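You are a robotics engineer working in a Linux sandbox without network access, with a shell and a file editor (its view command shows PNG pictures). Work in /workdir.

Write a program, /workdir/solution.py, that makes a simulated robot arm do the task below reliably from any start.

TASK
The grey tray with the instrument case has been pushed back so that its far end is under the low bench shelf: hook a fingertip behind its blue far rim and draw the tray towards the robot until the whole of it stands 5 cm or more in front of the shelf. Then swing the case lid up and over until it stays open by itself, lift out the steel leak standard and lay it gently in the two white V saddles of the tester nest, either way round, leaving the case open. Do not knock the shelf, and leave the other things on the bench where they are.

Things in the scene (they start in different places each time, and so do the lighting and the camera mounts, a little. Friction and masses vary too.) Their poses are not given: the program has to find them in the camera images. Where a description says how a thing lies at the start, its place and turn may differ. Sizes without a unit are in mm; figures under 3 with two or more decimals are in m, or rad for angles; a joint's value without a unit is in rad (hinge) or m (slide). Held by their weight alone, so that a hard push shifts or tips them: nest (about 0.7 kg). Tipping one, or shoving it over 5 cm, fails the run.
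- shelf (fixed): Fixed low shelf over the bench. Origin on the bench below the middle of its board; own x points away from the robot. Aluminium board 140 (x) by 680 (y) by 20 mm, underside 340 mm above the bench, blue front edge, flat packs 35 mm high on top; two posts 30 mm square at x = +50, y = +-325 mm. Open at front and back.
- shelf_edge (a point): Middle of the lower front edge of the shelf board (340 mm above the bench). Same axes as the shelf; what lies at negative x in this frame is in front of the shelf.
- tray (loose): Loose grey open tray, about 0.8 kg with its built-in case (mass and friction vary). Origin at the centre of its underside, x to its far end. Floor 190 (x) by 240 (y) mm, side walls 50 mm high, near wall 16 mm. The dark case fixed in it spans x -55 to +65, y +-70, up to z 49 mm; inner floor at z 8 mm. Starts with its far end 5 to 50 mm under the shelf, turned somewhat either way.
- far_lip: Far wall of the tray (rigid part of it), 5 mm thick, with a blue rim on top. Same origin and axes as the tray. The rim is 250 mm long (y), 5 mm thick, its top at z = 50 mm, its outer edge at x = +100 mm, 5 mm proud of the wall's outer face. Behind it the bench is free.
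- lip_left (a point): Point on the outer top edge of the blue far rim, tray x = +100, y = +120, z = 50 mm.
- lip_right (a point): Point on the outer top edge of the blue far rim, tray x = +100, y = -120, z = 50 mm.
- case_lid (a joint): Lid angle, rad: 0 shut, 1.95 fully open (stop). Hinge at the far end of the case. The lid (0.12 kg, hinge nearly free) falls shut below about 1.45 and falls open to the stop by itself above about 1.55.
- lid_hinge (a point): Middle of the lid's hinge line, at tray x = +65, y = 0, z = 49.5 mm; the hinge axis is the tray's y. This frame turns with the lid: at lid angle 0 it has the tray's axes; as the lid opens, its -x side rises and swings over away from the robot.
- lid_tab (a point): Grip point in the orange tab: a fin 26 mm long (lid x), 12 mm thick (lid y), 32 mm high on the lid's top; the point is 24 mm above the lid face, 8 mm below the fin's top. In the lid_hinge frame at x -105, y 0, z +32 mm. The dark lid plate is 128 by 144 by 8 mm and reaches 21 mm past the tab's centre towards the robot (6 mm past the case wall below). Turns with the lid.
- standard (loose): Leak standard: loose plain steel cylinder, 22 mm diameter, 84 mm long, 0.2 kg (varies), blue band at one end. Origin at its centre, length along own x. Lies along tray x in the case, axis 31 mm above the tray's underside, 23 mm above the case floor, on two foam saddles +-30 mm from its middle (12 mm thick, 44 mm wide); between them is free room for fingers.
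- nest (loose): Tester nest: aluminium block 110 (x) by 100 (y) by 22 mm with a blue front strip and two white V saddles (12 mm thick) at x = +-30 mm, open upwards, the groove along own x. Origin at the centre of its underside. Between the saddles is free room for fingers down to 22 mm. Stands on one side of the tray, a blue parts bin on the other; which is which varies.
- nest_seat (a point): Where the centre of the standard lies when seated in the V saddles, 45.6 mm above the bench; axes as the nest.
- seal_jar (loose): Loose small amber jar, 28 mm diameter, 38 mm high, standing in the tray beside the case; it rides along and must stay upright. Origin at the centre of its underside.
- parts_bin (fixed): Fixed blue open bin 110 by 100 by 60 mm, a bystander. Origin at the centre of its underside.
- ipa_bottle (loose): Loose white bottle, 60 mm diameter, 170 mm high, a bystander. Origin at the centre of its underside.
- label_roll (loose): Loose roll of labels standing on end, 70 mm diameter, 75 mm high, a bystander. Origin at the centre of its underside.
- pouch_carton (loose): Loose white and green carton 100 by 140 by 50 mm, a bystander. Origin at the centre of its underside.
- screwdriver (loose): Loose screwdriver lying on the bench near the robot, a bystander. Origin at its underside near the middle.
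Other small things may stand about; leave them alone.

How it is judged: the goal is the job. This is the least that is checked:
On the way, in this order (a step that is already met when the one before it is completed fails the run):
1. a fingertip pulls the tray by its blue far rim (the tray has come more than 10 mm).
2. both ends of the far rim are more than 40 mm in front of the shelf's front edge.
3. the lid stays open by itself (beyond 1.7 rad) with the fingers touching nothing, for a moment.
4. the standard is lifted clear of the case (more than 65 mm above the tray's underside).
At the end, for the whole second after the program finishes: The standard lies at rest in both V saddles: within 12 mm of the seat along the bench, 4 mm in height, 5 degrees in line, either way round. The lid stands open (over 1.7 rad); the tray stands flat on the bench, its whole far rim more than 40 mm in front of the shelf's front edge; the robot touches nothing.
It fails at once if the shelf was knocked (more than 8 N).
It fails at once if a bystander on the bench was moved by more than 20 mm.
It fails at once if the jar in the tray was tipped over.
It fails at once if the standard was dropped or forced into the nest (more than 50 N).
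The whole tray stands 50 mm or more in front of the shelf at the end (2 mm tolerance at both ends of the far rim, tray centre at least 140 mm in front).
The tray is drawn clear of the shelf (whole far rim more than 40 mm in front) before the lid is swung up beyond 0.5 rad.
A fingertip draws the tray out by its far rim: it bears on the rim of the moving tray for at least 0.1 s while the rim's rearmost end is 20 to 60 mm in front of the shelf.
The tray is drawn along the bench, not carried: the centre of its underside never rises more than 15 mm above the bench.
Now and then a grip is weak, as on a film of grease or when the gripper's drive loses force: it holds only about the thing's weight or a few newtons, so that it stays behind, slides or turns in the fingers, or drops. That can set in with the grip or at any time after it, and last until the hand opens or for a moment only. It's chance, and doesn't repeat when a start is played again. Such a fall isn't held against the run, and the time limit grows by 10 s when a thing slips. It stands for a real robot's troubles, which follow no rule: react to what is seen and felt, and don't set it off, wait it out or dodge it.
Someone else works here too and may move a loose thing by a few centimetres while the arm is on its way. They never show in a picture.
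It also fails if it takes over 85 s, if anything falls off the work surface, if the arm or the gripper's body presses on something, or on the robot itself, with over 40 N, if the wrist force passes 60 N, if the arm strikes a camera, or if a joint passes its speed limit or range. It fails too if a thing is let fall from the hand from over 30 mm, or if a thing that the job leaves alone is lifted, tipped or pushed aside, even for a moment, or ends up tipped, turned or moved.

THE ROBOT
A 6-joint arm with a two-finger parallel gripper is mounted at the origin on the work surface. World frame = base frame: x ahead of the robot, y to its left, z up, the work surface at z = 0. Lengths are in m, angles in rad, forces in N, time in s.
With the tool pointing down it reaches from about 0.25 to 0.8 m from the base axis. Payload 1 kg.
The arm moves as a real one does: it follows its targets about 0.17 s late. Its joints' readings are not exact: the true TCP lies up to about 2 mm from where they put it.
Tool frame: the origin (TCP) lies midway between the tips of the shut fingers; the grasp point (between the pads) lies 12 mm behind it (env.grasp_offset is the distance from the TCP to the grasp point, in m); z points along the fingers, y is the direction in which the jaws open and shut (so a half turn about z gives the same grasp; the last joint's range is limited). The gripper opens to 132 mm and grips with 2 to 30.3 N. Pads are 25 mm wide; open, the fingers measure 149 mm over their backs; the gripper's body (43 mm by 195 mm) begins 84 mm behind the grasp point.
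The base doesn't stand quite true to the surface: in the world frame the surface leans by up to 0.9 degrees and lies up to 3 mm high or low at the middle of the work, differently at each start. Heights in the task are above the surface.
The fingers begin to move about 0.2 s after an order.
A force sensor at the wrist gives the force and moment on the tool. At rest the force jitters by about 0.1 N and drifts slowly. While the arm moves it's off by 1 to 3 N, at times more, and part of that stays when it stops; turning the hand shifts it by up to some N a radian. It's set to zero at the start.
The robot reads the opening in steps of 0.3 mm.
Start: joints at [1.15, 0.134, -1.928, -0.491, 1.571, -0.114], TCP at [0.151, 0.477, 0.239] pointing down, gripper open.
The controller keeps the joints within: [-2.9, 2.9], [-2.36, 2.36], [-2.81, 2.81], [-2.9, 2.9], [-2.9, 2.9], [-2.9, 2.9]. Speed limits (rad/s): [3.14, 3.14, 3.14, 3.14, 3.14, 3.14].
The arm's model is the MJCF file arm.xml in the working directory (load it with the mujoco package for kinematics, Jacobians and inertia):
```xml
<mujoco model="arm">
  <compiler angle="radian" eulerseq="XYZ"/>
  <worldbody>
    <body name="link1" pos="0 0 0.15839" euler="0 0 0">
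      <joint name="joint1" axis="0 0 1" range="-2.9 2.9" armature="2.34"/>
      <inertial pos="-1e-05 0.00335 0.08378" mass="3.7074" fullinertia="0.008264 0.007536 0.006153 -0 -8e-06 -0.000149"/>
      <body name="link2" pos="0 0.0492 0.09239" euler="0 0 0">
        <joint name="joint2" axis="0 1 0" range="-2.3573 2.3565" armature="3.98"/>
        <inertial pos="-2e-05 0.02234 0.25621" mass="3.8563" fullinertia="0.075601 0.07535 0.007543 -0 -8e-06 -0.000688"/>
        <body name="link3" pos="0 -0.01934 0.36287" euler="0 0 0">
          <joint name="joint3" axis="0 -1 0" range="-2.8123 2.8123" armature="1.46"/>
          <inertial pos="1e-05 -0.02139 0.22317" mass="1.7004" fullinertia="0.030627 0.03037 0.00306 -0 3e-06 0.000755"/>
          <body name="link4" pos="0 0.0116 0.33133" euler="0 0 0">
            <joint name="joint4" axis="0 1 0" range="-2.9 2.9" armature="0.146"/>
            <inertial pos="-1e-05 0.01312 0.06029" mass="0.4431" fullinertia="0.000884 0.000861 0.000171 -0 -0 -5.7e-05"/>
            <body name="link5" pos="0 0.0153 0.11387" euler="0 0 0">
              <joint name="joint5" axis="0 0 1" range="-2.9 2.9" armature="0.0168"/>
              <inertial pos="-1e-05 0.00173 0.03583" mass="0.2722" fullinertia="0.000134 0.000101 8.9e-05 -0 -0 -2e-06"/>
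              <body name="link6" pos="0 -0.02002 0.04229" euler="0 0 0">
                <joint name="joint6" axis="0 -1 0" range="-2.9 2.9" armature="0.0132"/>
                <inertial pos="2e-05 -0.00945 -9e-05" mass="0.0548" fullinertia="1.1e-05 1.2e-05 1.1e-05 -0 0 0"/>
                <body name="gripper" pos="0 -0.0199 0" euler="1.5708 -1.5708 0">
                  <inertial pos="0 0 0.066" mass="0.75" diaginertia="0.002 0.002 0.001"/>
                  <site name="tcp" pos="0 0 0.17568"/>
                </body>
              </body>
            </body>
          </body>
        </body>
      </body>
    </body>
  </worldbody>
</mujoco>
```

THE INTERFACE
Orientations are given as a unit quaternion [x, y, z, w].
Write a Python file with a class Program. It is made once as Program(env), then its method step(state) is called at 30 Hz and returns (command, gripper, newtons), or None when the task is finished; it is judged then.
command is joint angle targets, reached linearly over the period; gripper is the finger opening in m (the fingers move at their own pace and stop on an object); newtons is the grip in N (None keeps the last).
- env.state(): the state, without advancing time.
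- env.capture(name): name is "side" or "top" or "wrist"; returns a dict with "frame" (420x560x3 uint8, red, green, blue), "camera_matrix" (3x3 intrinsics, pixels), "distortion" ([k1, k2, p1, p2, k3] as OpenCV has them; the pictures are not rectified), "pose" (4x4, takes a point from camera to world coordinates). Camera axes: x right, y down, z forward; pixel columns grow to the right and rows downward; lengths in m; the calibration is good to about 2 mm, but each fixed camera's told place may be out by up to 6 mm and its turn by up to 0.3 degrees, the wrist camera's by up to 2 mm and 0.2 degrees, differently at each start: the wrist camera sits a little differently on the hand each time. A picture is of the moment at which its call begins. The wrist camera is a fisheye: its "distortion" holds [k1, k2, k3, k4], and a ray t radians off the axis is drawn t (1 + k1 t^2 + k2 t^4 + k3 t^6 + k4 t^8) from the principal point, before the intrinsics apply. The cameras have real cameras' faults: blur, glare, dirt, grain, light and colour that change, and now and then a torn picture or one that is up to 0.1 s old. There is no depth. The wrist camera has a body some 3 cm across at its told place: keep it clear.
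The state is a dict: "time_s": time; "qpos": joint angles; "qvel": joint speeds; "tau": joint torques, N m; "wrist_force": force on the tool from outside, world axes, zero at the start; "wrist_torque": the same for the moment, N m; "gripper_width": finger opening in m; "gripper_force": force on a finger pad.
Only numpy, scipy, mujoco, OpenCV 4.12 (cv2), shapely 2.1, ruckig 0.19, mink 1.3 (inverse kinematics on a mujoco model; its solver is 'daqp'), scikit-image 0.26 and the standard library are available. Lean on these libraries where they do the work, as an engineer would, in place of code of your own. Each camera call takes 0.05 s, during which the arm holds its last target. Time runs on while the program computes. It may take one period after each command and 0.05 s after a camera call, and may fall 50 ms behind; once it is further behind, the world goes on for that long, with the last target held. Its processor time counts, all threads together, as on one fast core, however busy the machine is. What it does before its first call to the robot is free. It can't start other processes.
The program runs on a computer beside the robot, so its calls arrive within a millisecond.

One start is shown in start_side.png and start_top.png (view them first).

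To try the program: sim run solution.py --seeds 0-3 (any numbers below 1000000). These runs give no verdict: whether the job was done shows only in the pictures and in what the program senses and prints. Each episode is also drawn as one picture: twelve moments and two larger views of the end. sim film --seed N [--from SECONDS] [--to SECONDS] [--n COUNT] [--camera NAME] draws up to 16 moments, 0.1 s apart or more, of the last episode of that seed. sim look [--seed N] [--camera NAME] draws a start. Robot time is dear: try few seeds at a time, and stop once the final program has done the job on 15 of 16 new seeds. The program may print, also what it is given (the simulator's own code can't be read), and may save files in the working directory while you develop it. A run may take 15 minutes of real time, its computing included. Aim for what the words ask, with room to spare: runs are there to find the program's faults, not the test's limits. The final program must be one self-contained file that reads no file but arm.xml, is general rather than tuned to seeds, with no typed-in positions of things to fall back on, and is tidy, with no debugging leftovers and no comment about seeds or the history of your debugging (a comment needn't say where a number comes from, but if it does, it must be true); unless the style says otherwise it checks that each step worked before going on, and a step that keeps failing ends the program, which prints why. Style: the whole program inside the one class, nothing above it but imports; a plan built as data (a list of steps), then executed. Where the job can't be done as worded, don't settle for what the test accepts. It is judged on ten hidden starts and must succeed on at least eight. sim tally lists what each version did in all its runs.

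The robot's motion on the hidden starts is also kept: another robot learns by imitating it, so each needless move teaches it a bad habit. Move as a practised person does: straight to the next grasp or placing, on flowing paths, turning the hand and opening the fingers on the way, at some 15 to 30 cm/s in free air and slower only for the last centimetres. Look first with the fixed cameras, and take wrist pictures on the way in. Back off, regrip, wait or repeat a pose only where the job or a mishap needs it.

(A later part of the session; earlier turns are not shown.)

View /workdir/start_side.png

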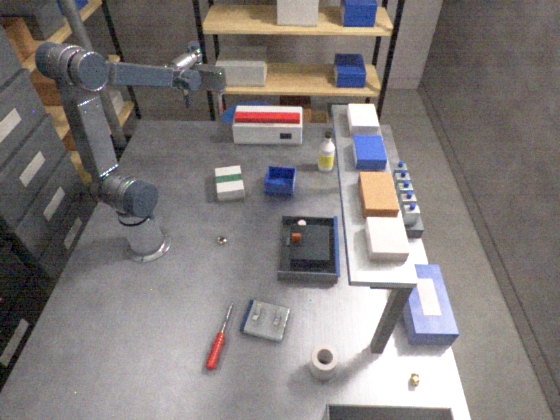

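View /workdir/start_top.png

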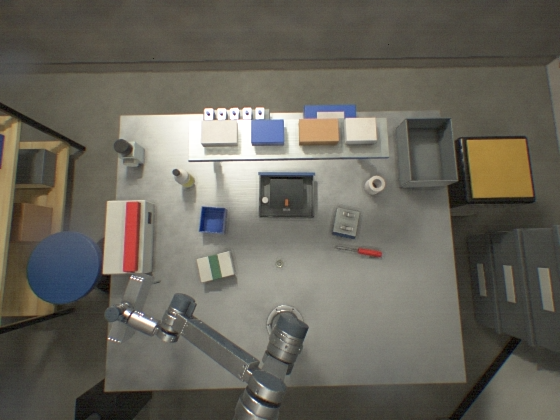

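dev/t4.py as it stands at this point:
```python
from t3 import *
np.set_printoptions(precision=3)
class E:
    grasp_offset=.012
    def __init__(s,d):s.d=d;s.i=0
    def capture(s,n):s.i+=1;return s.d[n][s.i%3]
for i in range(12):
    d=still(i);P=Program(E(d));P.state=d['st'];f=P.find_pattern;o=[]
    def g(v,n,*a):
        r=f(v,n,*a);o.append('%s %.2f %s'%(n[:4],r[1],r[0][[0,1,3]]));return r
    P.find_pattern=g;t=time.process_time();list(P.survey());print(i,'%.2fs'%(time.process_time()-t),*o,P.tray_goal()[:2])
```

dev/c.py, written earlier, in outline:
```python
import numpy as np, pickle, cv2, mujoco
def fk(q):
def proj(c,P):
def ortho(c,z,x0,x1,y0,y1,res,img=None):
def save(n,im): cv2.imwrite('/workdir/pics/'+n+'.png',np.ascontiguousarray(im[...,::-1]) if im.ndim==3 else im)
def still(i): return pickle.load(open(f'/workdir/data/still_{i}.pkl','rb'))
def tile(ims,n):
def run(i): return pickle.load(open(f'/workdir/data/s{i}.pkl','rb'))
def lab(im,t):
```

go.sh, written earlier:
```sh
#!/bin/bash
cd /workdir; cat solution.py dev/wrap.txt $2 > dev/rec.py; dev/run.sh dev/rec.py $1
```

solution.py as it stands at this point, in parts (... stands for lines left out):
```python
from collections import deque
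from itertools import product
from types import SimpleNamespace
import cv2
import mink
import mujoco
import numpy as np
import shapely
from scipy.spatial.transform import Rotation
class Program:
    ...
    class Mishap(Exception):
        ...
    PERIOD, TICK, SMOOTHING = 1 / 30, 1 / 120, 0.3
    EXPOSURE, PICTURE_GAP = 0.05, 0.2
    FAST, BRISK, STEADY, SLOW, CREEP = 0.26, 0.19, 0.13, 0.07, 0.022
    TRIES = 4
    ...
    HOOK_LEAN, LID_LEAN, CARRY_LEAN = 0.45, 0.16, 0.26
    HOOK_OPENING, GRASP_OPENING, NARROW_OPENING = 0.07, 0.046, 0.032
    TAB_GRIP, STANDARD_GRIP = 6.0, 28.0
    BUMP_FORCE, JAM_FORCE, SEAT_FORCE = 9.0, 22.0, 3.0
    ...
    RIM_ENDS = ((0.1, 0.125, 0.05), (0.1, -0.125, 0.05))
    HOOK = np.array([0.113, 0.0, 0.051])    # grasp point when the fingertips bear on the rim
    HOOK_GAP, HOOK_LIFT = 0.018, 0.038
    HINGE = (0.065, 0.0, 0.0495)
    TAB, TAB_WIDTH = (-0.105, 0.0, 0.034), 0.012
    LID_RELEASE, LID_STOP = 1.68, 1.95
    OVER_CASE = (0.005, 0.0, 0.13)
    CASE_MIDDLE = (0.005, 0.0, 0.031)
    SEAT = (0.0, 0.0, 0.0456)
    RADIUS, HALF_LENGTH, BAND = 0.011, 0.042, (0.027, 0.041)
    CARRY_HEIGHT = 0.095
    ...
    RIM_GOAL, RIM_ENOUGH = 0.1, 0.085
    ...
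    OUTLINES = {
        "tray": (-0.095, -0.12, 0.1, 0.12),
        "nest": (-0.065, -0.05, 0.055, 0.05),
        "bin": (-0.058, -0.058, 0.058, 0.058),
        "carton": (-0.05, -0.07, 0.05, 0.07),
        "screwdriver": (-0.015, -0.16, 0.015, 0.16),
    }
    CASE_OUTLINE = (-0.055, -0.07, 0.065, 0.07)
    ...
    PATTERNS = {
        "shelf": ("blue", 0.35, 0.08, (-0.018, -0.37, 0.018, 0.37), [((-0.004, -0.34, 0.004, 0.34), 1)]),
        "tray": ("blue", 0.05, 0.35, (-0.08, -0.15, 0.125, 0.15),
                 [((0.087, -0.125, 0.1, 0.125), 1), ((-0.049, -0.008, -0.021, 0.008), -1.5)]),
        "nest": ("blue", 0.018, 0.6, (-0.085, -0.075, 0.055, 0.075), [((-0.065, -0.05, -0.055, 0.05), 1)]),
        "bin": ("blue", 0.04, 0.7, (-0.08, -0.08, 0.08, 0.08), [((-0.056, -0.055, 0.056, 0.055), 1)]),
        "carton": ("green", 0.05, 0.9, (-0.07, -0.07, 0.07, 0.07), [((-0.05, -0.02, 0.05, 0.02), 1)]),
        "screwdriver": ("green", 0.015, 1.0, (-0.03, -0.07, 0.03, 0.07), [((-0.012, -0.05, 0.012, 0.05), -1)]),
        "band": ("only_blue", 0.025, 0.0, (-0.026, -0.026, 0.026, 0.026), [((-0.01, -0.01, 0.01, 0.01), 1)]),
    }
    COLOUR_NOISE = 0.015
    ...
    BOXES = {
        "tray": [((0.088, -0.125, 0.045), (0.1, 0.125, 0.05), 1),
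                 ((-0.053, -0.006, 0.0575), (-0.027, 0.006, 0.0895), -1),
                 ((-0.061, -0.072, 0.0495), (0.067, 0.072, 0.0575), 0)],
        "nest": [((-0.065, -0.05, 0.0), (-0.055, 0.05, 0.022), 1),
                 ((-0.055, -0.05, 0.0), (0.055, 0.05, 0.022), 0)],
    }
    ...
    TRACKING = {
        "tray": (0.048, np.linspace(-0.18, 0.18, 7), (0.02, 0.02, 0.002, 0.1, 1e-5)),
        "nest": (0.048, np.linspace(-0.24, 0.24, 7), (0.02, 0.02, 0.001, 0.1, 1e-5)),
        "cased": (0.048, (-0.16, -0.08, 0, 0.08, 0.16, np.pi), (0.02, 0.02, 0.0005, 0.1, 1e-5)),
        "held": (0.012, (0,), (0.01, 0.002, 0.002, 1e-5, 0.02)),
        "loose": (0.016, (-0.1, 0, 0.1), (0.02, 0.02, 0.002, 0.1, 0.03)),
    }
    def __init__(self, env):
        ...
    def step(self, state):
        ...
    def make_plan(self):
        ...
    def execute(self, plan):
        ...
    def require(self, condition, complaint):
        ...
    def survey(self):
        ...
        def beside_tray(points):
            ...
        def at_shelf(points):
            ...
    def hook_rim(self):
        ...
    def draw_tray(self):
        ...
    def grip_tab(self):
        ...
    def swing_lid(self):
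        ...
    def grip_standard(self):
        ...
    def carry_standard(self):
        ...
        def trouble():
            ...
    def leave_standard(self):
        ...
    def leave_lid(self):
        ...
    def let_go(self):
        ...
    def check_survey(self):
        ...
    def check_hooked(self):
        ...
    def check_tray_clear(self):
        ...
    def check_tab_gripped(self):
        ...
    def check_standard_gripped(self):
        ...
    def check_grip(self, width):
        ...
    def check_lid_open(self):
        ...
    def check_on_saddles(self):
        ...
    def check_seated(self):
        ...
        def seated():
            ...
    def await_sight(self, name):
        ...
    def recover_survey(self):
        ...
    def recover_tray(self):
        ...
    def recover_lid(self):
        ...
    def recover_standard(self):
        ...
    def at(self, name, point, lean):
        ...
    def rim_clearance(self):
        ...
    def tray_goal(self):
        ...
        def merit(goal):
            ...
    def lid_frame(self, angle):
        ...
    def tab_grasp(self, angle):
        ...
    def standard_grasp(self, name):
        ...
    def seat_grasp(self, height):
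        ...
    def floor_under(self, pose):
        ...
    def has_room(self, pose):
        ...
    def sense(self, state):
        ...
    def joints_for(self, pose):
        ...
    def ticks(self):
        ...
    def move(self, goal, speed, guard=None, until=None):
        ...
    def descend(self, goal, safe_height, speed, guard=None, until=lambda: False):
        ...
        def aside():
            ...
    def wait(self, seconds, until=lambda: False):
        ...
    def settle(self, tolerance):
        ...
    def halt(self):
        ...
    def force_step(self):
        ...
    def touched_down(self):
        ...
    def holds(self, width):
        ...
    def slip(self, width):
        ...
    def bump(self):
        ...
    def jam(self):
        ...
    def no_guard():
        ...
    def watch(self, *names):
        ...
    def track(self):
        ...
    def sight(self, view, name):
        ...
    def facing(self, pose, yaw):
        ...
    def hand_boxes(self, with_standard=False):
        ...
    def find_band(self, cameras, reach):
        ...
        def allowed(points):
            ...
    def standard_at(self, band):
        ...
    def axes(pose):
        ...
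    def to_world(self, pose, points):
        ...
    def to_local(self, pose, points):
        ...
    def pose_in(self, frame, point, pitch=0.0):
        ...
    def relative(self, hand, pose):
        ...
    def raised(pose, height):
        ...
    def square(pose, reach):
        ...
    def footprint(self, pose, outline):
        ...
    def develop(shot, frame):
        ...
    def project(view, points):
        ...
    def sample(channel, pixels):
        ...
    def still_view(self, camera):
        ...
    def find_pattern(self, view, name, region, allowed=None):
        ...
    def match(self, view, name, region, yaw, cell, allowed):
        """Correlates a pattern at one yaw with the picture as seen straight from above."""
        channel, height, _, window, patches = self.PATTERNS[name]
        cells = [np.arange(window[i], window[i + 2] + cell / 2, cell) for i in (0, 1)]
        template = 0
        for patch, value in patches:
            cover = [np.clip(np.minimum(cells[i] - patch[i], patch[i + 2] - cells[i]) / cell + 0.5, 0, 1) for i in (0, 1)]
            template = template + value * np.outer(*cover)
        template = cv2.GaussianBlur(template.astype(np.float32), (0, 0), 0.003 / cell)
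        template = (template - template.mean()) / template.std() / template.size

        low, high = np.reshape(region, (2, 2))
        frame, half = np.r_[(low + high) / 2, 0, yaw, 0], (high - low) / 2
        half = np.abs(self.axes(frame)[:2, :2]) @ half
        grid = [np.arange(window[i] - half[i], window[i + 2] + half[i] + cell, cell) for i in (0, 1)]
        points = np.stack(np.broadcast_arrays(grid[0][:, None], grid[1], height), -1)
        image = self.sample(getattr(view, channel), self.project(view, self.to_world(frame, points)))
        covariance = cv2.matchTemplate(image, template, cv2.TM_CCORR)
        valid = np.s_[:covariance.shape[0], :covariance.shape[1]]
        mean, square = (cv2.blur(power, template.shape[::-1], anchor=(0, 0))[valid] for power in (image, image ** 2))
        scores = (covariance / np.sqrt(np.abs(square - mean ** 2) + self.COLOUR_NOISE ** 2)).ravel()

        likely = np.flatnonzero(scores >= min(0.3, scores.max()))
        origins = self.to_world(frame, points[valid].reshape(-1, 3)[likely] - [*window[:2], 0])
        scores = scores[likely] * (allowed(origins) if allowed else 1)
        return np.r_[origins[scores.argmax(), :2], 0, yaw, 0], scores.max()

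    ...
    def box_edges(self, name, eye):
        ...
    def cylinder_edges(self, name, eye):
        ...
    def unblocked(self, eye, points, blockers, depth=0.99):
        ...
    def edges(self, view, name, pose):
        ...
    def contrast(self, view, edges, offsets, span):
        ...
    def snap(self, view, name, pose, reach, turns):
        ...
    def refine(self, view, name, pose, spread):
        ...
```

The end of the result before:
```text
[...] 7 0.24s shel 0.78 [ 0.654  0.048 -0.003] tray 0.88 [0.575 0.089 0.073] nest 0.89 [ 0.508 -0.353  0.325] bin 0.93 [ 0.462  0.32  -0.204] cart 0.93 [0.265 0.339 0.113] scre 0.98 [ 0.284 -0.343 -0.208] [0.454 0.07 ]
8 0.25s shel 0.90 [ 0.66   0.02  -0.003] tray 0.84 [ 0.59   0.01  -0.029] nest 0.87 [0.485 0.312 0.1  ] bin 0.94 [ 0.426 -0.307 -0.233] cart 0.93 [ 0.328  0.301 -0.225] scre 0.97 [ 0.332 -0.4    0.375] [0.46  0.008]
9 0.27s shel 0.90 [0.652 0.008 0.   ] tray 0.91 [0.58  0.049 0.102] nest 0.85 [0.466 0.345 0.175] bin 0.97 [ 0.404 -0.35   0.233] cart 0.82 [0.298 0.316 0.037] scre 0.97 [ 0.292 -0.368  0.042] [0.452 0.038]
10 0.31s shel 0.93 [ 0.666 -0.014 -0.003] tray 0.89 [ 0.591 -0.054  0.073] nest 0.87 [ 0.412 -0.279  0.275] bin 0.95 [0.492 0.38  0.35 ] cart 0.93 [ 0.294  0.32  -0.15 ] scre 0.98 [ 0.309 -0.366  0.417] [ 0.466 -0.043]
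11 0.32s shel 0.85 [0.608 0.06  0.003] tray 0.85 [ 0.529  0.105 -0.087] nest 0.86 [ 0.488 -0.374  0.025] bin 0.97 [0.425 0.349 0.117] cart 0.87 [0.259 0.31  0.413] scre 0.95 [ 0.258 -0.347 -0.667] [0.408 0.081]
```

```bash
cd /workdir; cat > dev/ed.py <<'E'
s=open('/workdir/solution.py').read()
def rep(a,b,n=1):
    global s
    assert s.count(a)==n,(s.count(a),a)
    s=s.replace(a,b);open('/workdir/solution.py','w').write(s)
def fn(name,new):
    global s
    import re
    i=s.index('    def %s('%name);m=re.search(r'\n\n    (def |@|# ---)',s[i:]);j=i+m.start() if m else len(s)
    s=s[:i]+new.strip('\n')+s[j:];open('/workdir/solution.py','w').write(s)
E
cd dev; python - <<'E'
from ed import *
rep("        scores = scores[likely] * (allowed(origins) if allowed else 1)","        inside = np.all((origins[:, :2] >= low) & (origins[:, :2] <= high), 1)\n        scores = scores[likely] * inside * (allowed(origins) if allowed else 1)")
E
OMP_NUM_THREADS=1 python t4.py | cut -c1-125 | sed -n 3p
cat > rep.py <<'E'
from c import *
import sys,itertools
np.set_printoptions(precision=1)
for s in sys.argv[2:]:
  d=run(s);L=d['log'];print('== seed',s)
  for ph,g in itertools.groupby(L,lambda l:l['ph']):
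    g=list(g);F=np.array([l['wrist_force'] for l in g])
    print('%5.2f %-24s end %s dF %.1f step %.1f cpu %.0fms doubt %d'%(g[0]['time_s'],ph,g[-1]['hand']*1e3,np.linalg.norm(F-F[0],axis=1).max(),max(np.linalg.norm(l['fs']) for l in g),1e3*max(l['cpu'] for l in g),sum(l['doubt'] for l in g)))
    if sys.argv[1]=='v':
      for p in d['pics']:
        if g[0]['time_s']<=p['st']['time_s']<=g[-1]['time_s']+.01 and p['seen']: print('       %.2f'%p['st']['time_s'],*['%s %s'%(k,None if v is None else v*1e3) for k,v in p['seen'].items()])
E
./go.sh 2-5; python rep.py v 2; python rep.py q 3 4 5
```

```text
2 0.27s shel 0.83 [ 0.634 -0.07  -0.007] tray 0.89 [ 0.562 -0.047 -0.102] nest 0.74 [ 0.502  0.311 -0.2  ] bin 0.96 [ 0.52  -
seed 2: ran (19.46 s, 0.26 s of it while the program computed)
  peaks (forces smoothed over 0.04 s; joint_speed as a share of its limit): {'wrist_N': 7.02, 'joint_speed': 0.27}; upsets: ['nest was moved 19 mm at 15.1 s']
  printed:
    Done: the standard lies in the nest.
seed 3: ran (19.19 s, 0.24 s of it while the program computed)
  peaks (forces smoothed over 0.04 s; joint_speed as a share of its limit): {'wrist_N': 13.79, 'joint_speed': 0.29}; upsets: ['nest was moved 25 mm at 5.8 s']
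  printed:
    Done: the standard lies in the nest.
seed 4: ran (19.83 s, 0.22 s of it while the program computed)
  peaks (forces smoothed over 0.04 s; joint_speed as a share of its limit): {'wrist_N': 9.36, 'joint_speed': 0.25}
  printed:
    Done: the standard lies in the nest.
seed 5: ran (19.74 s, 0.23 s of it while the program computed)
  peaks (forces smoothed over 0.04 s; joint_speed as a share of its limit): {'wrist_N': 8.08, 'joint_speed': 0.29}
  printed:
    Done: the standard lies in the nest.
seed 2 drawn, picture: /workdir/pics/film_19_2.png
seed 3 drawn, picture: /workdir/pics/film_19_3.png
seed 4 drawn, picture: /workdir/pics/film_19_4.png
seed 5 drawn, picture: /workdir/pics/film_19_5.png
4 run
== seed 2
 0.00 survey                   end [ 150.8  476.1  249.1 1264.    -2.4] dF 0.0 step 0.0 cpu 330ms doubt 0
 0.44 hook_rim                 end [ 684.   -62.1   79.8 -101.   449.9] dF 4.1 step 3.3 cpu 57ms doubt 0
       0.51 tray None
       0.76 tray None
       1.01 tray None
       1.26 tray None
       1.51 tray None
       1.76 tray None
       2.01 tray None
       2.26 tray None
       2.51 tray [ 559.8  -47.4   -0.5 -104.4    0. ]
       2.76 tray [ 558.4  -47.7   -0.4 -100.3    0. ]
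       3.01 tray [ 557.2  -47.4   -0.7 -100.5    0. ]
       3.26 tray [556.3 -46.7  -1.2 -99.6   0. ]
       3.51 tray [555.9 -47.1  -1.5 -97.5   0. ]
       3.76 tray [555.3 -47.3  -2.1 -96.3   0. ]
       4.01 tray [554.5 -47.8  -2.3 -92.2   0. ]
       4.26 tray [554.9 -47.5  -2.7 -98.4   0. ]
 4.34 check_hooked             end [685.3 -60.5  63.2 -98.3 449.1] dF 1.8 step 1.5 cpu 2ms doubt 0
 4.51 draw_tray                end [547.4 -36.8  77.2  -5.6 450.6] dF 6.7 step 4.3 cpu 29ms doubt 0
       4.51 tray [554.7 -47.6  -2.8 -94.2   0. ]
       6.22 tray [433.2 -35.6  -2.5  -5.8   0. ]
       6.47 tray [433.2 -36.   -2.9  -6.7  -0. ]
 6.62 grip_tab                 end [394.  -35.8  88.5  -5.3 160.2] dF 3.2 step 2.2 cpu 48ms doubt 0
       6.72 tray [433.5 -36.5  -2.5  -4.    0. ]
       6.97 tray [433.8 -36.1  -3.3  -6.6  -0. ]
       7.22 tray [433.5 -35.9  -3.4  -4.5  -0. ]
       7.47 tray [434.3 -35.5  -4.2  -4.9   0. ]
       7.72 tray [434.4 -35.4  -3.3  -4.3   0. ]
 7.91 check_tab_gripped        end [394.  -35.9  80.6  -4.9 161.1] dF 2.5 step 1.3 cpu 2ms doubt 0
 8.41 swing_lid                end [479.6 -33.9 191.8  -0.6 265.6] dF 6.5 step 7.7 cpu 8ms doubt 0
       11.34 open lid [  499.3   -35.8    46.1    -4.5 -1950. ]
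       11.59 open lid [  499.3   -35.8    46.1    -4.5 -1950. ]
11.68 grip_standard            end [444.6 -35.8  36.4   3.  260.4] dF 2.6 step 1.7 cpu 22ms doubt 0
       11.84 cased [445.4 -37.3  27.6   4.1  -0. ]
       12.09 cased [444.9 -36.8  27.6   1.5  -0. ]
       12.34 cased [444.8 -36.5  27.5  -3.4  -0. ]
       12.59 cased [444.7 -36.2  27.5  -9.6  -0. ]
       12.84 cased [444.6 -36.2  27.5  -7.6  -0. ]
12.99 check_standard_gripped   end [444.9 -36.4  28.   -3.  261. ] dF 7.0 step 3.6 cpu 1ms doubt 0
13.43 carry_standard           end [ 513.   298.7   46.5 -195.1  268.7] dF 5.9 step 4.6 cpu 36ms doubt 0
       13.96 nest None held [  -0.2   -1.3   -0.7    0.  -263.4]
       14.21 nest None held [  -0.4   -1.5   -1.3    0.  -264.5]
       14.46 nest None held [  -0.5   -1.4   -1.7    0.  -267. ]
       14.71 nest None held [  -0.4   -1.5   -1.1    0.  -269.8]
       14.96 nest [ 495.8  305.7   -0.2 -215.9   -0. ] held [  -0.8   -1.7   -2.     0.  -275.8]
       15.21 nest [ 512.8  298.    -0.8 -206.2    0. ] held [  -0.9   -1.7   -2.6    0.  -268.4]
       15.46 nest [ 512.8  298.6   -1.5 -198.6    0. ] held [  -1.    -1.8   -2.9    0.  -268.1]
       15.71 nest [ 512.1  296.6   -2.3 -191.9    0. ] held [  -1.1   -1.5   -3.1    0.  -265. ]
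       15.96 nest [ 512.3  296.9   -2.5 -191.1    0. ] held [  -1.5   -2.1   -3.6    0.  -268.3]
       16.21 nest [ 512.3  297.1   -2.8 -204.5    0. ] held [  -1.4   -1.8   -3.6    0.  -267.7]
       16.46 nest [ 512.2  297.1   -3.1 -204.3    0. ] held [  -1.5   -2.    -3.9    0.  -273.8]
       16.71 nest [ 512.1  297.1   -3.2 -202.7    0. ] held [  -1.7   -2.    -4.1    0.  -274.5]
       16.96 nest [ 512.1  297.    -3.6 -204.6    0. ] held [  -1.8   -2.1   -4.3    0.  -279.7]
17.07 leave_standard           end [ 514.4  299.7   96.3 -196.9  273.6] dF 5.3 step 8.4 cpu 2ms doubt 0
18.04 check_seated             end [ 514.2  299.6  101.  -196.6  273.3] dF 1.5 step 1.4 cpu 12ms doubt 0
       18.11 loose [ 513.   297.4   43.1 -189.   -17.4]
== seed 3
 0.00 survey                   end [ 150.8  476.1  249.1 1264.    -2.4] dF 0.0 step 0.0 cpu 324ms doubt 0
 0.42 hook_rim                 end [664.7 -21.3  74.7 -71.5 447.1] dF 4.6 step 3.0 cpu 58ms doubt 0
 4.17 check_hooked             end [665.3 -20.7  67.9 -70.5 448.3] dF 0.6 step 0.9 cpu 23ms doubt 0
 4.33 draw_tray                end [528.2  -8.5  78.9  -2.4 450.4] dF 6.9 step 5.1 cpu 29ms doubt 0
 6.39 grip_tab                 end [376.2  -7.4  88.6   0.2 160.8] dF 2.1 step 1.9 cpu 47ms doubt 0
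 7.67 check_tab_gripped        end [376.   -7.6  81.1  -1.9 161.4] dF 9.3 step 4.5 cpu 2ms doubt 0
 8.18 swing_lid                end [462.3  -4.3 191.8   2.3 265.1] dF 6.3 step 7.9 cpu 9ms doubt 0
11.44 grip_standard            end [429.5  -4.9  36.   -2.8 260.8] dF 2.5 step 2.0 cpu 23ms doubt 0
12.79 check_standard_gripped   end [430.3  -4.4  28.1  -2.2 261.2] dF 1.9 step 1.9 cpu 1ms doubt 0
13.22 carry_standard           end [ 431.1 -278.3   42.5 -133.   264.9] dF 7.7 step 5.3 cpu 36ms doubt 0
16.73 check_on_saddles         end [ 431.2 -278.7   42.  -131.8  265.8] dF 0.0 step 2.6 cpu 2ms doubt 0
16.76 leave_standard           end [ 432.9 -280.5   91.8 -129.5  272.6] dF 14.4 step 16.5 cpu 27ms doubt 0
17.77 check_seated             end [ 432.6 -280.3   96.6 -129.8  271.9] dF 1.4 step 1.5 cpu 13ms doubt 0
== seed 4
 0.00 survey                   end [ 150.9  476.5  249.5 1264.    -1.4] dF 0.0 step 0.0 cpu 289ms doubt 0
 0.40 hook_rim                 end [724.7 -41.7  77.4 -68.2 451.1] dF 8.1 step 4.1 cpu 53ms doubt 0
 4.33 check_hooked             end [725.  -40.5  64.6 -66.5 449.8] dF 1.6 step 1.3 cpu 21ms doubt 0
 4.55 draw_tray                end [573.  -24.7  81.9  -6.9 448. ] dF 5.1 step 3.8 cpu 27ms doubt 0
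 6.78 grip_tab                 end [421.5 -23.2  91.7 -10.8 159.2] dF 4.1 step 3.7 cpu 44ms doubt 0
 8.03 check_tab_gripped        end [421.5 -23.5  83.5 -10.2 160.8] dF 8.9 step 4.9 cpu 1ms doubt 0
 8.53 swing_lid                end [506.5 -21.5 194.3  -6.2 265.4] dF 6.3 step 5.9 cpu 8ms doubt 0
11.80 grip_standard            end [474.7 -21.8  39.3   7.  259.4] dF 2.3 step 2.1 cpu 24ms doubt 0
13.15 check_standard_gripped   end [475.  -22.6  30.7  14.9 260.7] dF 2.5 step 0.9 cpu 1ms doubt 0
13.58 carry_standard           end [524.7 326.7  44.5  94.5 293.5] dF 3.8 step 3.1 cpu 38ms doubt 0
17.45 leave_standard           end [526.5 327.9  94.1  94.7 301.9] dF 9.3 step 11.3 cpu 1ms doubt 0
18.42 check_seated             end [526.3 327.8  98.7  94.4 301.4] dF 1.5 step 1.3 cpu 12ms doubt 0
== seed 5
 0.00 survey                   end [ 150.8  476.1  249.1 1264.    -2.3] dF 0.0 step 0.0 cpu 296ms doubt 0
 0.41 hook_rim                 end [668.9  56.4  74.3 -98.2 449. ] dF 3.7 step 2.9 cpu 57ms doubt 0
 3.94 check_hooked             end [669.3  56.3  69.4 -98.1 449.1] dF 1.1 step 0.5 cpu 21ms doubt 0
 4.06 draw_tray                end [530.7  42.9  78.2  -8.9 450.3] dF 7.6 step 5.4 cpu 26ms doubt 0
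 6.16 grip_tab                 end [378.9  46.4  90.4 -11.2 160.5] dF 2.6 step 2.7 cpu 44ms doubt 0
 7.44 check_tab_gripped        end [378.7  47.2  82.6  -8.  161.4] dF 3.9 step 2.7 cpu 1ms doubt 0
 7.94 swing_lid                end [464.   48.5 192.4  -7.1 265.7] dF 7.6 step 8.5 cpu 9ms doubt 0
11.21 grip_standard            end [431.3  49.9  37.    7.7 260.9] dF 1.8 step 1.6 cpu 24ms doubt 0
12.56 check_standard_gripped   end [432.   50.   28.6   8.9 261.3] dF 2.0 step 1.1 cpu 1ms doubt 0
12.99 carry_standard           end [ 504.4 -336.2   38.7 -298.3  249.9] dF 6.1 step 3.5 cpu 37ms doubt 0
17.24 check_on_saddles         end [ 504.5 -336.9   38.  -298.3  251.7] dF 1.6 step 3.3 cpu 25ms doubt 0
17.36 leave_standard           end [ 506.1 -338.6   87.5 -297.6  258.7] dF 8.2 step 7.6 cpu 1ms doubt 0
18.32 check_seated             end [ 505.7 -338.3   91.9 -297.7  257.8] dF 0.7 step 1.2 cpu 10ms doubt 0
```

```bash
cd /workdir/dev; cat > tr.py <<'E'
from c import *
import sys
np.set_printoptions(precision=1)
s,a,b,k=sys.argv[1:5]
for l in [l for l in run(s)['log'] if float(a)<l['time_s']<float(b)][::int(k)]: print('%.2f %-10s'%(l['time_s'],l['ph'][:10]),l['hand'][:3]*1e3,l['ref'][:3]*1e3,l['wrist_force'],l['fs'],'%.1f %.1f'%(l['gripper_width']*1e3,l['gripper_force']))
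E
python tr.py 3 16.2 17.4 1; echo; python tr.py 5 16.6 17.8 1; echo; python tr.py 3 7.7 11 3; python -c "
from c import *
print(np.array([l['qvel'][0] for l in run(3)['log'][:50]]).round(2))"
```

View /workdir/pics/film_19_3.png

```text
16.23 carry_stan [ 431.6 -277.3   52.9] [ 431.2 -278.    44.6] [ 0.5 -2.2 -1.6] [-0.1 -0.1  0.4] 21.4 28.0
16.26 carry_stan [ 431.6 -277.4   52.1] [ 431.1 -278.1   43.4] [ 0.3 -1.9 -1.3] [-0.   0.1  0.7] 21.4 28.0
16.34 carry_stan [ 431.5 -277.5   50.1] [ 431.1 -278.2   42.6] [ 0.3 -2.2 -2.3] [-0.1  0.1  0.4] 21.4 28.0
16.38 carry_stan [ 431.4 -277.6   49.3] [ 431.1 -278.2   41.9] [-0.  -2.3 -1.8] [-0.3 -0.1  0.2] 21.4 28.0
16.41 carry_stan [ 431.4 -277.6   48.6] [ 431.  -278.3   41.2] [-0.6 -2.3 -2. ] [-0.6 -0.1  0.5] 21.4 28.0
16.44 carry_stan [ 431.3 -277.7   47.9] [ 431.  -278.3   40.5] [-0.  -1.7 -2. ] [-0.7  0.2  0.4] 21.4 28.0
16.48 carry_stan [ 431.3 -277.8   47.2] [ 431.  -278.4   39.2] [ 0. -2. -2.] [-0.4  0.3  0.4] 21.4 28.0
16.51 carry_stan [ 431.3 -277.9   46.5] [ 430.9 -278.5   37.9] [-0.3 -2.2 -2.1] [-0.4  0.   0.4] 21.4 28.0
16.59 carry_stan [ 431.2 -278.    44.5] [ 430.9 -278.6   37.2] [-0.  -1.6 -1.9] [-0.5  0.2  0.4] 21.4 28.0
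16.62 carry_stan [ 431.2 -278.1   43.8] [ 430.9 -278.6   36.4] [-0.1 -1.7 -1.8] [-0.4  0.5  0.5] 21.4 28.0
16.66 carry_stan [ 431.1 -278.1   43.1] [ 430.8 -278.6   35.7] [-0.1 -1.9 -1.9] [-0.3  0.4  0.5] 21.4 28.0
16.69 carry_stan [ 431.1 -278.3   42.5] [ 430.8 -278.7   35. ] [-0.5 -3.1 -0.5] [-0.5 -0.3  1.2] 21.4 28.0
16.73 check_on_s [ 431.2 -278.7   42. ] [ 430.8 -278.7   34.6] [-0.3 -3.3  0.4] [-0.6 -1.1  2.3] 21.4 28.0
16.76 leave_stan [ 431.3 -279.1   41.6] [ 431.3 -279.1   41.6] [-0.3 -3.9  1.4] [-0.5 -1.5  3.1] 21.4 28.0
16.84 leave_stan [ 432.2 -279.7   41.1] [ 431.3 -279.1   41.6] [-4.1  1.1 12.8] [-2.3  0.7  9.2] 21.4 28.0
16.88 leave_stan [ 432.6 -280.    41.1] [ 431.3 -279.1   41.6] [-4.2  1.  14.4] [-4.2  3.2 15.7] 21.4 28.0
16.91 leave_stan [ 432.7 -280.1   41.1] [ 431.3 -279.1   41.6] [-3.7  1.  12.1] [-3.9  3.2 15.3] 21.4 28.0
16.94 leave_stan [ 432.7 -280.1   41.1] [ 431.3 -279.1   41.6] [-3.8  1.  12.6] [-3.7  3.1 14.3] 21.4 28.0
16.98 leave_stan [ 432.7 -280.1   41.1] [ 431.3 -279.1   41.6] [-1.8 -0.6 11.7] [-2.8  2.3 14.1] 21.4 28.0
17.01 leave_stan [ 432.7 -280.1   41.1] [ 431.3 -279.1   41.6] [-0.7 -1.5  9.4] [-1.2  1.1 12.5] 21.4 28.0
17.04 leave_stan [ 432.2 -279.6   40.5] [ 431.3 -279.1   45.9] [-0.7 -1.1  0. ] [-0.6  0.9  6.6] 24.4 0.0
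17.07 leave_stan [ 431.9 -279.3   39.9] [ 431.3 -279.1   50.3] [ 0.  -1.6  0.5] [-0.3  0.7  2.1] 29.7 0.0
17.11 leave_stan [ 431.8 -279.2   39.7] [ 431.3 -279.1   54.6] [ 0.5 -1.8  0.4] [0.3 0.4 2.3] 36.4 0.0
17.14 leave_stan [ 431.7 -279.2   39.7] [ 431.3 -279.1   58.9] [ 0.1 -1.4 -0.3] [0.5 0.3 1.8] 41.4 0.0
17.18 leave_stan [ 431.7 -279.2   39.9] [ 431.3 -279.1   63.3] [ 0.3 -1.5 -0.2] [0.5 0.5 1.3] 43.8 0.0
17.21 leave_stan [ 431.8 -279.2   40.2] [ 431.3 -279.1   67.6] [ 0.6 -2.1  0.1] [0.8 0.1 1.1] 44.8 0.0
17.24 leave_stan [ 431.8 -279.3   40.8] [ 431.3 -279.1   71.9] [ 0.2 -2.2 -0.5] [ 0.8 -0.4  0. ] 45.4 0.0
17.27 leave_stan [ 431.9 -279.4   41.7] [ 431.3 -279.1   76.3] [ 0.5 -2.5 -1.1] [ 0.7 -0.7 -1. ] 45.8 0.0
17.31 leave_stan [ 432.1 -279.6   43.2] [ 431.3 -279.1   80.6] [ 0.5 -2.  -1. ] [ 0.8 -0.6 -1.5] 45.8 0.0
17.34 leave_stan [ 432.2 -279.8   45.4] [ 431.3 -279.1   84.9] [-0.  -2.2 -0.6] [ 0.6 -0.5 -1.2] 46.1 0.0
17.38 leave_stan [ 432.3 -279.9   48.1] [ 431.3 -279.1   89.3] [ 0.9 -2.9 -0.5] [ 0.8 -1.  -0.9] 46.1 0.0

16.61 carry_stan [ 505.4 -335.4   51.8] [ 504.7 -335.8   44.3] [ 2.6 -1.6 -1.6] [0.3 0.3 0.2] 21.4 28.0
16.64 carry_stan [ 505.4 -335.4   51.1] [ 504.7 -335.8   43.5] [ 2.  -1.1 -0.7] [0.1 0.4 0.4] 21.4 28.0
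16.68 carry_stan [ 505.3 -335.4   50.3] [ 504.6 -335.9   42.8] [ 2.1 -1.5 -1.3] [-0.1  0.5  0.5] 21.4 28.0
16.71 carry_stan [ 505.2 -335.4   49.6] [ 504.6 -335.9   42.1] [ 2.5 -1.1 -1. ] [0.1 0.5 0.2] 21.4 28.0
16.74 carry_stan [ 505.2 -335.5   48.9] [ 504.4 -336.    40.8] [ 2.3 -1.2 -1. ] [0.1 0.6 0.3] 21.4 28.0
16.77 carry_stan [ 505.1 -335.5   48.2] [ 504.3 -336.1   39.5] [ 1.7 -1.3 -1.1] [-0.3  0.5  0.2] 21.4 28.0
16.86 carry_stan [ 505.  -335.7   46.2] [ 504.2 -336.1   38.8] [ 2.1 -1.8 -1. ] [-0.4  0.2  0.3] 21.4 28.0
16.89 carry_stan [ 504.9 -335.7   45.4] [ 504.2 -336.1   38.1] [ 2.1 -1.5 -1.2] [-0.2  0.   0.2] 21.4 28.0
16.93 carry_stan [ 504.8 -335.7   44.7] [ 504.1 -336.2   37.3] [ 2.4 -1.5 -1. ] [-0.1  0.1  0.3] 21.4 28.0
16.96 carry_stan [ 504.8 -335.7   44. ] [ 504.  -336.2   36.6] [ 2.3 -1.3 -0.8] [-0.1  0.2  0.4] 21.4 28.0
16.99 carry_stan [ 504.7 -335.8   43.3] [ 503.9 -336.2   35.3] [ 2.7 -1.2 -0.5] [0.1 0.3 0.6] 21.4 28.0
17.02 carry_stan [ 504.7 -335.8   42.6] [ 503.8 -336.2   34.1] [ 2.  -1.2 -0.2] [-0.1  0.3  0.9] 21.4 28.0
17.11 carry_stan [ 504.5 -335.9   40.7] [ 503.7 -336.2   33.3] [ 2.4 -1.5 -1.2] [-0.2  0.2  0.5] 21.4 28.0
17.14 carry_stan [ 504.4 -335.9   39.9] [ 503.6 -336.2   32.6] [ 2.5 -2.1 -0.8] [ 0.  -0.3  0.2] 21.4 28.0
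17.18 carry_stan [ 504.4 -335.9   39.2] [ 503.6 -336.2   31.9] [ 2.8 -1.7 -1.2] [ 0.2 -0.4  0.2] 21.4 28.0
17.21 carry_stan [ 504.4 -336.2   38.7] [ 503.5 -336.2   31.1] [ 1.9 -2.8  0.4] [-0.1 -0.7  0.7] 21.4 28.0
17.24 check_on_s [ 504.5 -336.5   38.4] [ 503.5 -336.2   30.9] [ 1.9 -2.7  1.1] [-0.5 -1.3  1.8] 21.4 28.0
17.27 check_on_s [ 504.5 -336.9   38. ] [ 503.5 -336.2   30.9] [ 1.8 -3.2  2.6] [-0.5 -1.6  2.9] 21.4 28.0
17.36 leave_stan [ 504.8 -337.4   37. ] [ 504.8 -337.4   37. ] [1.4 0.  6.3] [-0.8 -0.2  5.5] 21.4 28.0
17.39 leave_stan [ 504.8 -337.4   36.4] [ 504.8 -337.4   37. ] [1.5 0.1 6.4] [-0.9  1.4  7.4] 21.4 28.0
17.43 leave_stan [ 504.7 -337.3   35.7] [ 504.8 -337.4   37. ] [ 2.  -0.9  5.7] [-0.7  1.   7.1] 21.4 28.0
17.46 leave_stan [ 504.7 -337.3   35.5] [ 504.8 -337.4   37. ] [ 0.5 -0.4  6.3] [-1.1  0.8  7. ] 21.4 28.0
17.49 leave_stan [ 504.7 -337.3   35.5] [ 504.8 -337.4   37. ] [ 0.2 -0.1  5.8] [-2.   1.2  7. ] 21.4 28.0
17.52 leave_stan [ 504.7 -337.3   35.5] [ 504.8 -337.4   37. ] [ 0.  -0.3  5.8] [-2.1  1.3  6.8] 21.4 28.0
17.56 leave_stan [ 504.7 -337.3   35.5] [ 504.8 -337.4   37. ] [-0.2 -0.3  5.7] [-2.2  1.2  6.6] 21.4 28.0
17.59 leave_stan [ 504.7 -337.1   35.3] [ 504.8 -337.4   41.3] [ 1.7 -1.4 -0.4] [-1.4  0.6  3.5] 24.0 0.0
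17.62 leave_stan [ 504.8 -337.2   35.4] [ 504.8 -337.4   45.6] [ 2.4 -1.7  0.8] [-0.1 -0.2  1. ] 29.7 0.0
17.66 leave_stan [ 504.7 -337.    35.2] [ 504.8 -337.4   50. ] [ 1.8 -1.4  0.1] [ 0.  -0.2  1.1] 36.4 0.0
17.69 leave_stan [ 504.7 -337.    35.2] [ 504.8 -337.4   54.3] [ 1.8 -1.4  0.3] [-0.2 -0.   0.6] 41.1 0.0
17.73 leave_stan [ 504.6 -336.9   35.1] [ 504.8 -337.4   58.6] [ 2.2 -1.5  0.4] [ 0.  -0.1  0.3] 43.8 0.0
17.76 leave_stan [ 504.6 -336.8   34.9] [ 504.8 -337.4   63. ] [ 2.3 -1.3 -0.3] [ 0.3 -0.2 -0.7] 44.8 0.0
17.79 leave_stan [ 504.4 -336.8   34.9] [ 504.8 -337.4   67.3] [ 2.  -1.  -0.3] [ 0.3  0.1 -1. ] 45.4 0.0

7.71 check_tab_ [376.1  -7.4  85. ] [375.8  -6.5  80.6] [ 0.2 -1.9  0.1] [-0.3 -0.4  0.2] 46.1 0.0
7.81 check_tab_ [375.8  -7.5  81.7] [375.8  -6.5  80.6] [-0.2 -2.5  0. ] [-0.6 -0.9 -0.2] 46.1 0.0
7.91 check_tab_ [375.9  -7.5  81.1] [375.8  -6.5  80.6] [ 0.2 -1.8  0.1] [ 0.1 -0.1  0.2] 43.1 0.0
8.01 check_tab_ [376.1  -7.6  81.2] [375.8  -6.5  80.6] [ 0.3 -1.9  0. ] [ 0.2  0.2 -0.1] 23.7 0.0
8.11 check_tab_ [376.   -7.6  81.1] [375.8  -6.5  80.6] [-0.3 -1.9  1. ] [ 0.3 -1.7  0.6] 12.0 6.0
8.21 swing_lid  [376.   -7.6  81.1] [379.3  -6.   86.3] [-2.1 -3.7  2.6] [-1.9 -1.4  2.4] 12.0 6.0
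8.31 swing_lid  [376.   -7.5  81.1] [383.9  -6.   96.4] [-2.2 -4.8  3.8] [-2.4 -2.6  3.5] 12.0 6.0
8.41 swing_lid  [376.   -7.2  81. ] [389.9  -6.  106.8] [ 1.9 -6.1  6.3] [ 0.7 -3.3  4.3] 12.0 6.0
8.51 swing_lid  [375.3  -6.2  81.6] [396.5  -6.  115.8] [ 2.1 -3.8 -1.5] [ 2.4 -1.5 -1. ] 12.0 6.0
8.61 swing_lid  [377.5  -5.6  87.8] [404.6  -6.1 124.7] [-1.6 -3.7 -1.5] [-0.8 -1.5 -3.2] 12.0 6.0
8.71 swing_lid  [382.7  -5.3  97.3] [412.9  -6.1 132.1] [-2.1 -2.5 -1.2] [-2.1  1.1 -2.8] 12.0 6.0
8.81 swing_lid  [389.5  -5.2 107. ] [422.7  -6.1 139.1] [-2.9 -3.   0.2] [-2.7  1.4 -2.2] 12.0 6.0
8.91 swing_lid  [397.2  -5.2 115.8] [432.3  -6.1 144.6] [-2.6 -2.8 -0.2] [-1.7  1.  -2.3] 12.0 6.0
9.01 swing_lid  [405.6  -5.2 123.8] [443.3  -6.1 149.5] [-2.2 -2.5  0.4] [0.  1.1 0.5] 12.0 6.0
9.11 swing_lid  [414.8  -5.2 130.9] [453.9  -6.1 152.8] [-2.3 -1.9  1.1] [-0.6  1.7  1.4] 12.0 6.0
9.21 swing_lid  [424.8  -5.3 137.2] [465.7  -6.1 155.3] [-3.6 -1.7  3.1] [-1.1  0.8  3.4] 12.0 6.0
9.31 swing_lid  [435.6  -5.4 143.7] [476.8  -6.2 156.4] [-1.1 -3.6 -1.1] [ 0.6 -0.6 -0.5] 12.0 6.0
9.41 swing_lid  [447.   -5.5 149.2] [488.8  -6.2 156.3] [-3.4 -2.5  3.4] [-0.7  0.2  2.4] 12.0 6.0
9.51 swing_lid  [459.   -5.7 153. ] [499.9  -6.2 155.1] [-1.9 -3.1  5.9] [ 0.1 -0.8  5.2] 12.0 6.0
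9.61 swing_lid  [471.   -5.8 155.4] [511.6  -6.2 152.5] [-2.7 -3.   6.8] [ 0.2 -0.6  6.2] 12.0 6.0
9.71 swing_lid  [483.   -6.  156.3] [522.2  -6.2 149. ] [-2.1 -3.1  7. ] [ 0.5 -1.   5.8] 12.0 6.0
9.81 swing_lid  [494.9  -6.1 156. ] [527.3  -6.2 146.9] [-0.7 -2.9  7.3] [ 1.8 -0.4  5. ] 12.0 6.0
9.91 swing_lid  [506.5  -6.2 154.4] [527.3  -6.2 146.9] [ 0.6 -3.3  8.1] [ 2.9 -0.8  3.7] 12.0 6.0
10.01 swing_lid  [517.2  -6.3 151.7] [527.3  -6.2 146.9] [ 1.1 -3.6  6.3] [ 3.4 -0.7  0.1] 12.0 6.0
10.11 swing_lid  [524.1  -6.4 149.4] [527.3  -6.2 146.9] [ 1.8 -3.   6.3] [ 4.2  0.3 -0.5] 12.0 6.0
10.21 swing_lid  [526.6  -6.4 148.4] [527.3  -6.2 146.9] [ 2.  -3.6  6.7] [ 3.4 -0.4 -0.3] 12.0 6.0
10.31 swing_lid  [525.8  -6.  146.4] [526.7  -6.2 155.5] [-0.5 -2.4  0. ] [ 0.3  0.7 -7.5] 20.0 0.0
10.41 swing_lid  [525.7  -5.8 145.7] [525.7  -6.2 168.5] [ 0.2 -1.9 -0.2] [-0.4  1.6 -7.1] 40.1 0.0
10.51 swing_lid  [525.7  -5.8 145.7] [524.8  -6.2 181.4] [ 0.3 -1.8 -0.1] [-0.7  1.5 -6.9] 45.4 0.0
10.61 swing_lid  [526.6  -5.9 150.8] [523.9  -6.2 194.4] [ 0.3 -2.9 -1.3] [-0.6  1.1 -7.8] 45.8 0.0
10.71 swing_lid  [527.1  -5.3 163.4] [515.4  -6.2 200.9] [ 1.6 -1.5 -0.7] [ 0.   0.8 -7.1] 46.1 0.0
10.81 swing_lid  [525.6  -4.4 176.6] [496.6  -6.2 198.9] [-0.1 -0.6 -0.6] [-0.5  1.5 -1.1] 46.1 0.0
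10.91 swing_lid  [523.7  -4.  189.2] [477.7  -6.2 196.9] [ 0.4 -2.1  0.5] [0.2 0.  0.5] 46.1 0.0
[-0.   -0.    0.   -0.    0.   -0.   -0.05 -0.12 -0.2  -0.27 -0.43 -0.41 -0.45 -0.48 -0.51 -0.53 -0.57 -0.51 -0.53 -0.56 -0.58 -0.59 -0.62 -0.56 -0.58 -0.61
 -0.63 -0.64 -0.67 -0.6  -0.61 -0.64 -0.65 -0.66 -0.68 -0.61 -0.61 -0.63 -0.64 -0.65 -0.65 -0.58 -0.58 -0.6  -0.6  -0.6  -0.59 -0.52 -0.52 -0.53]
```

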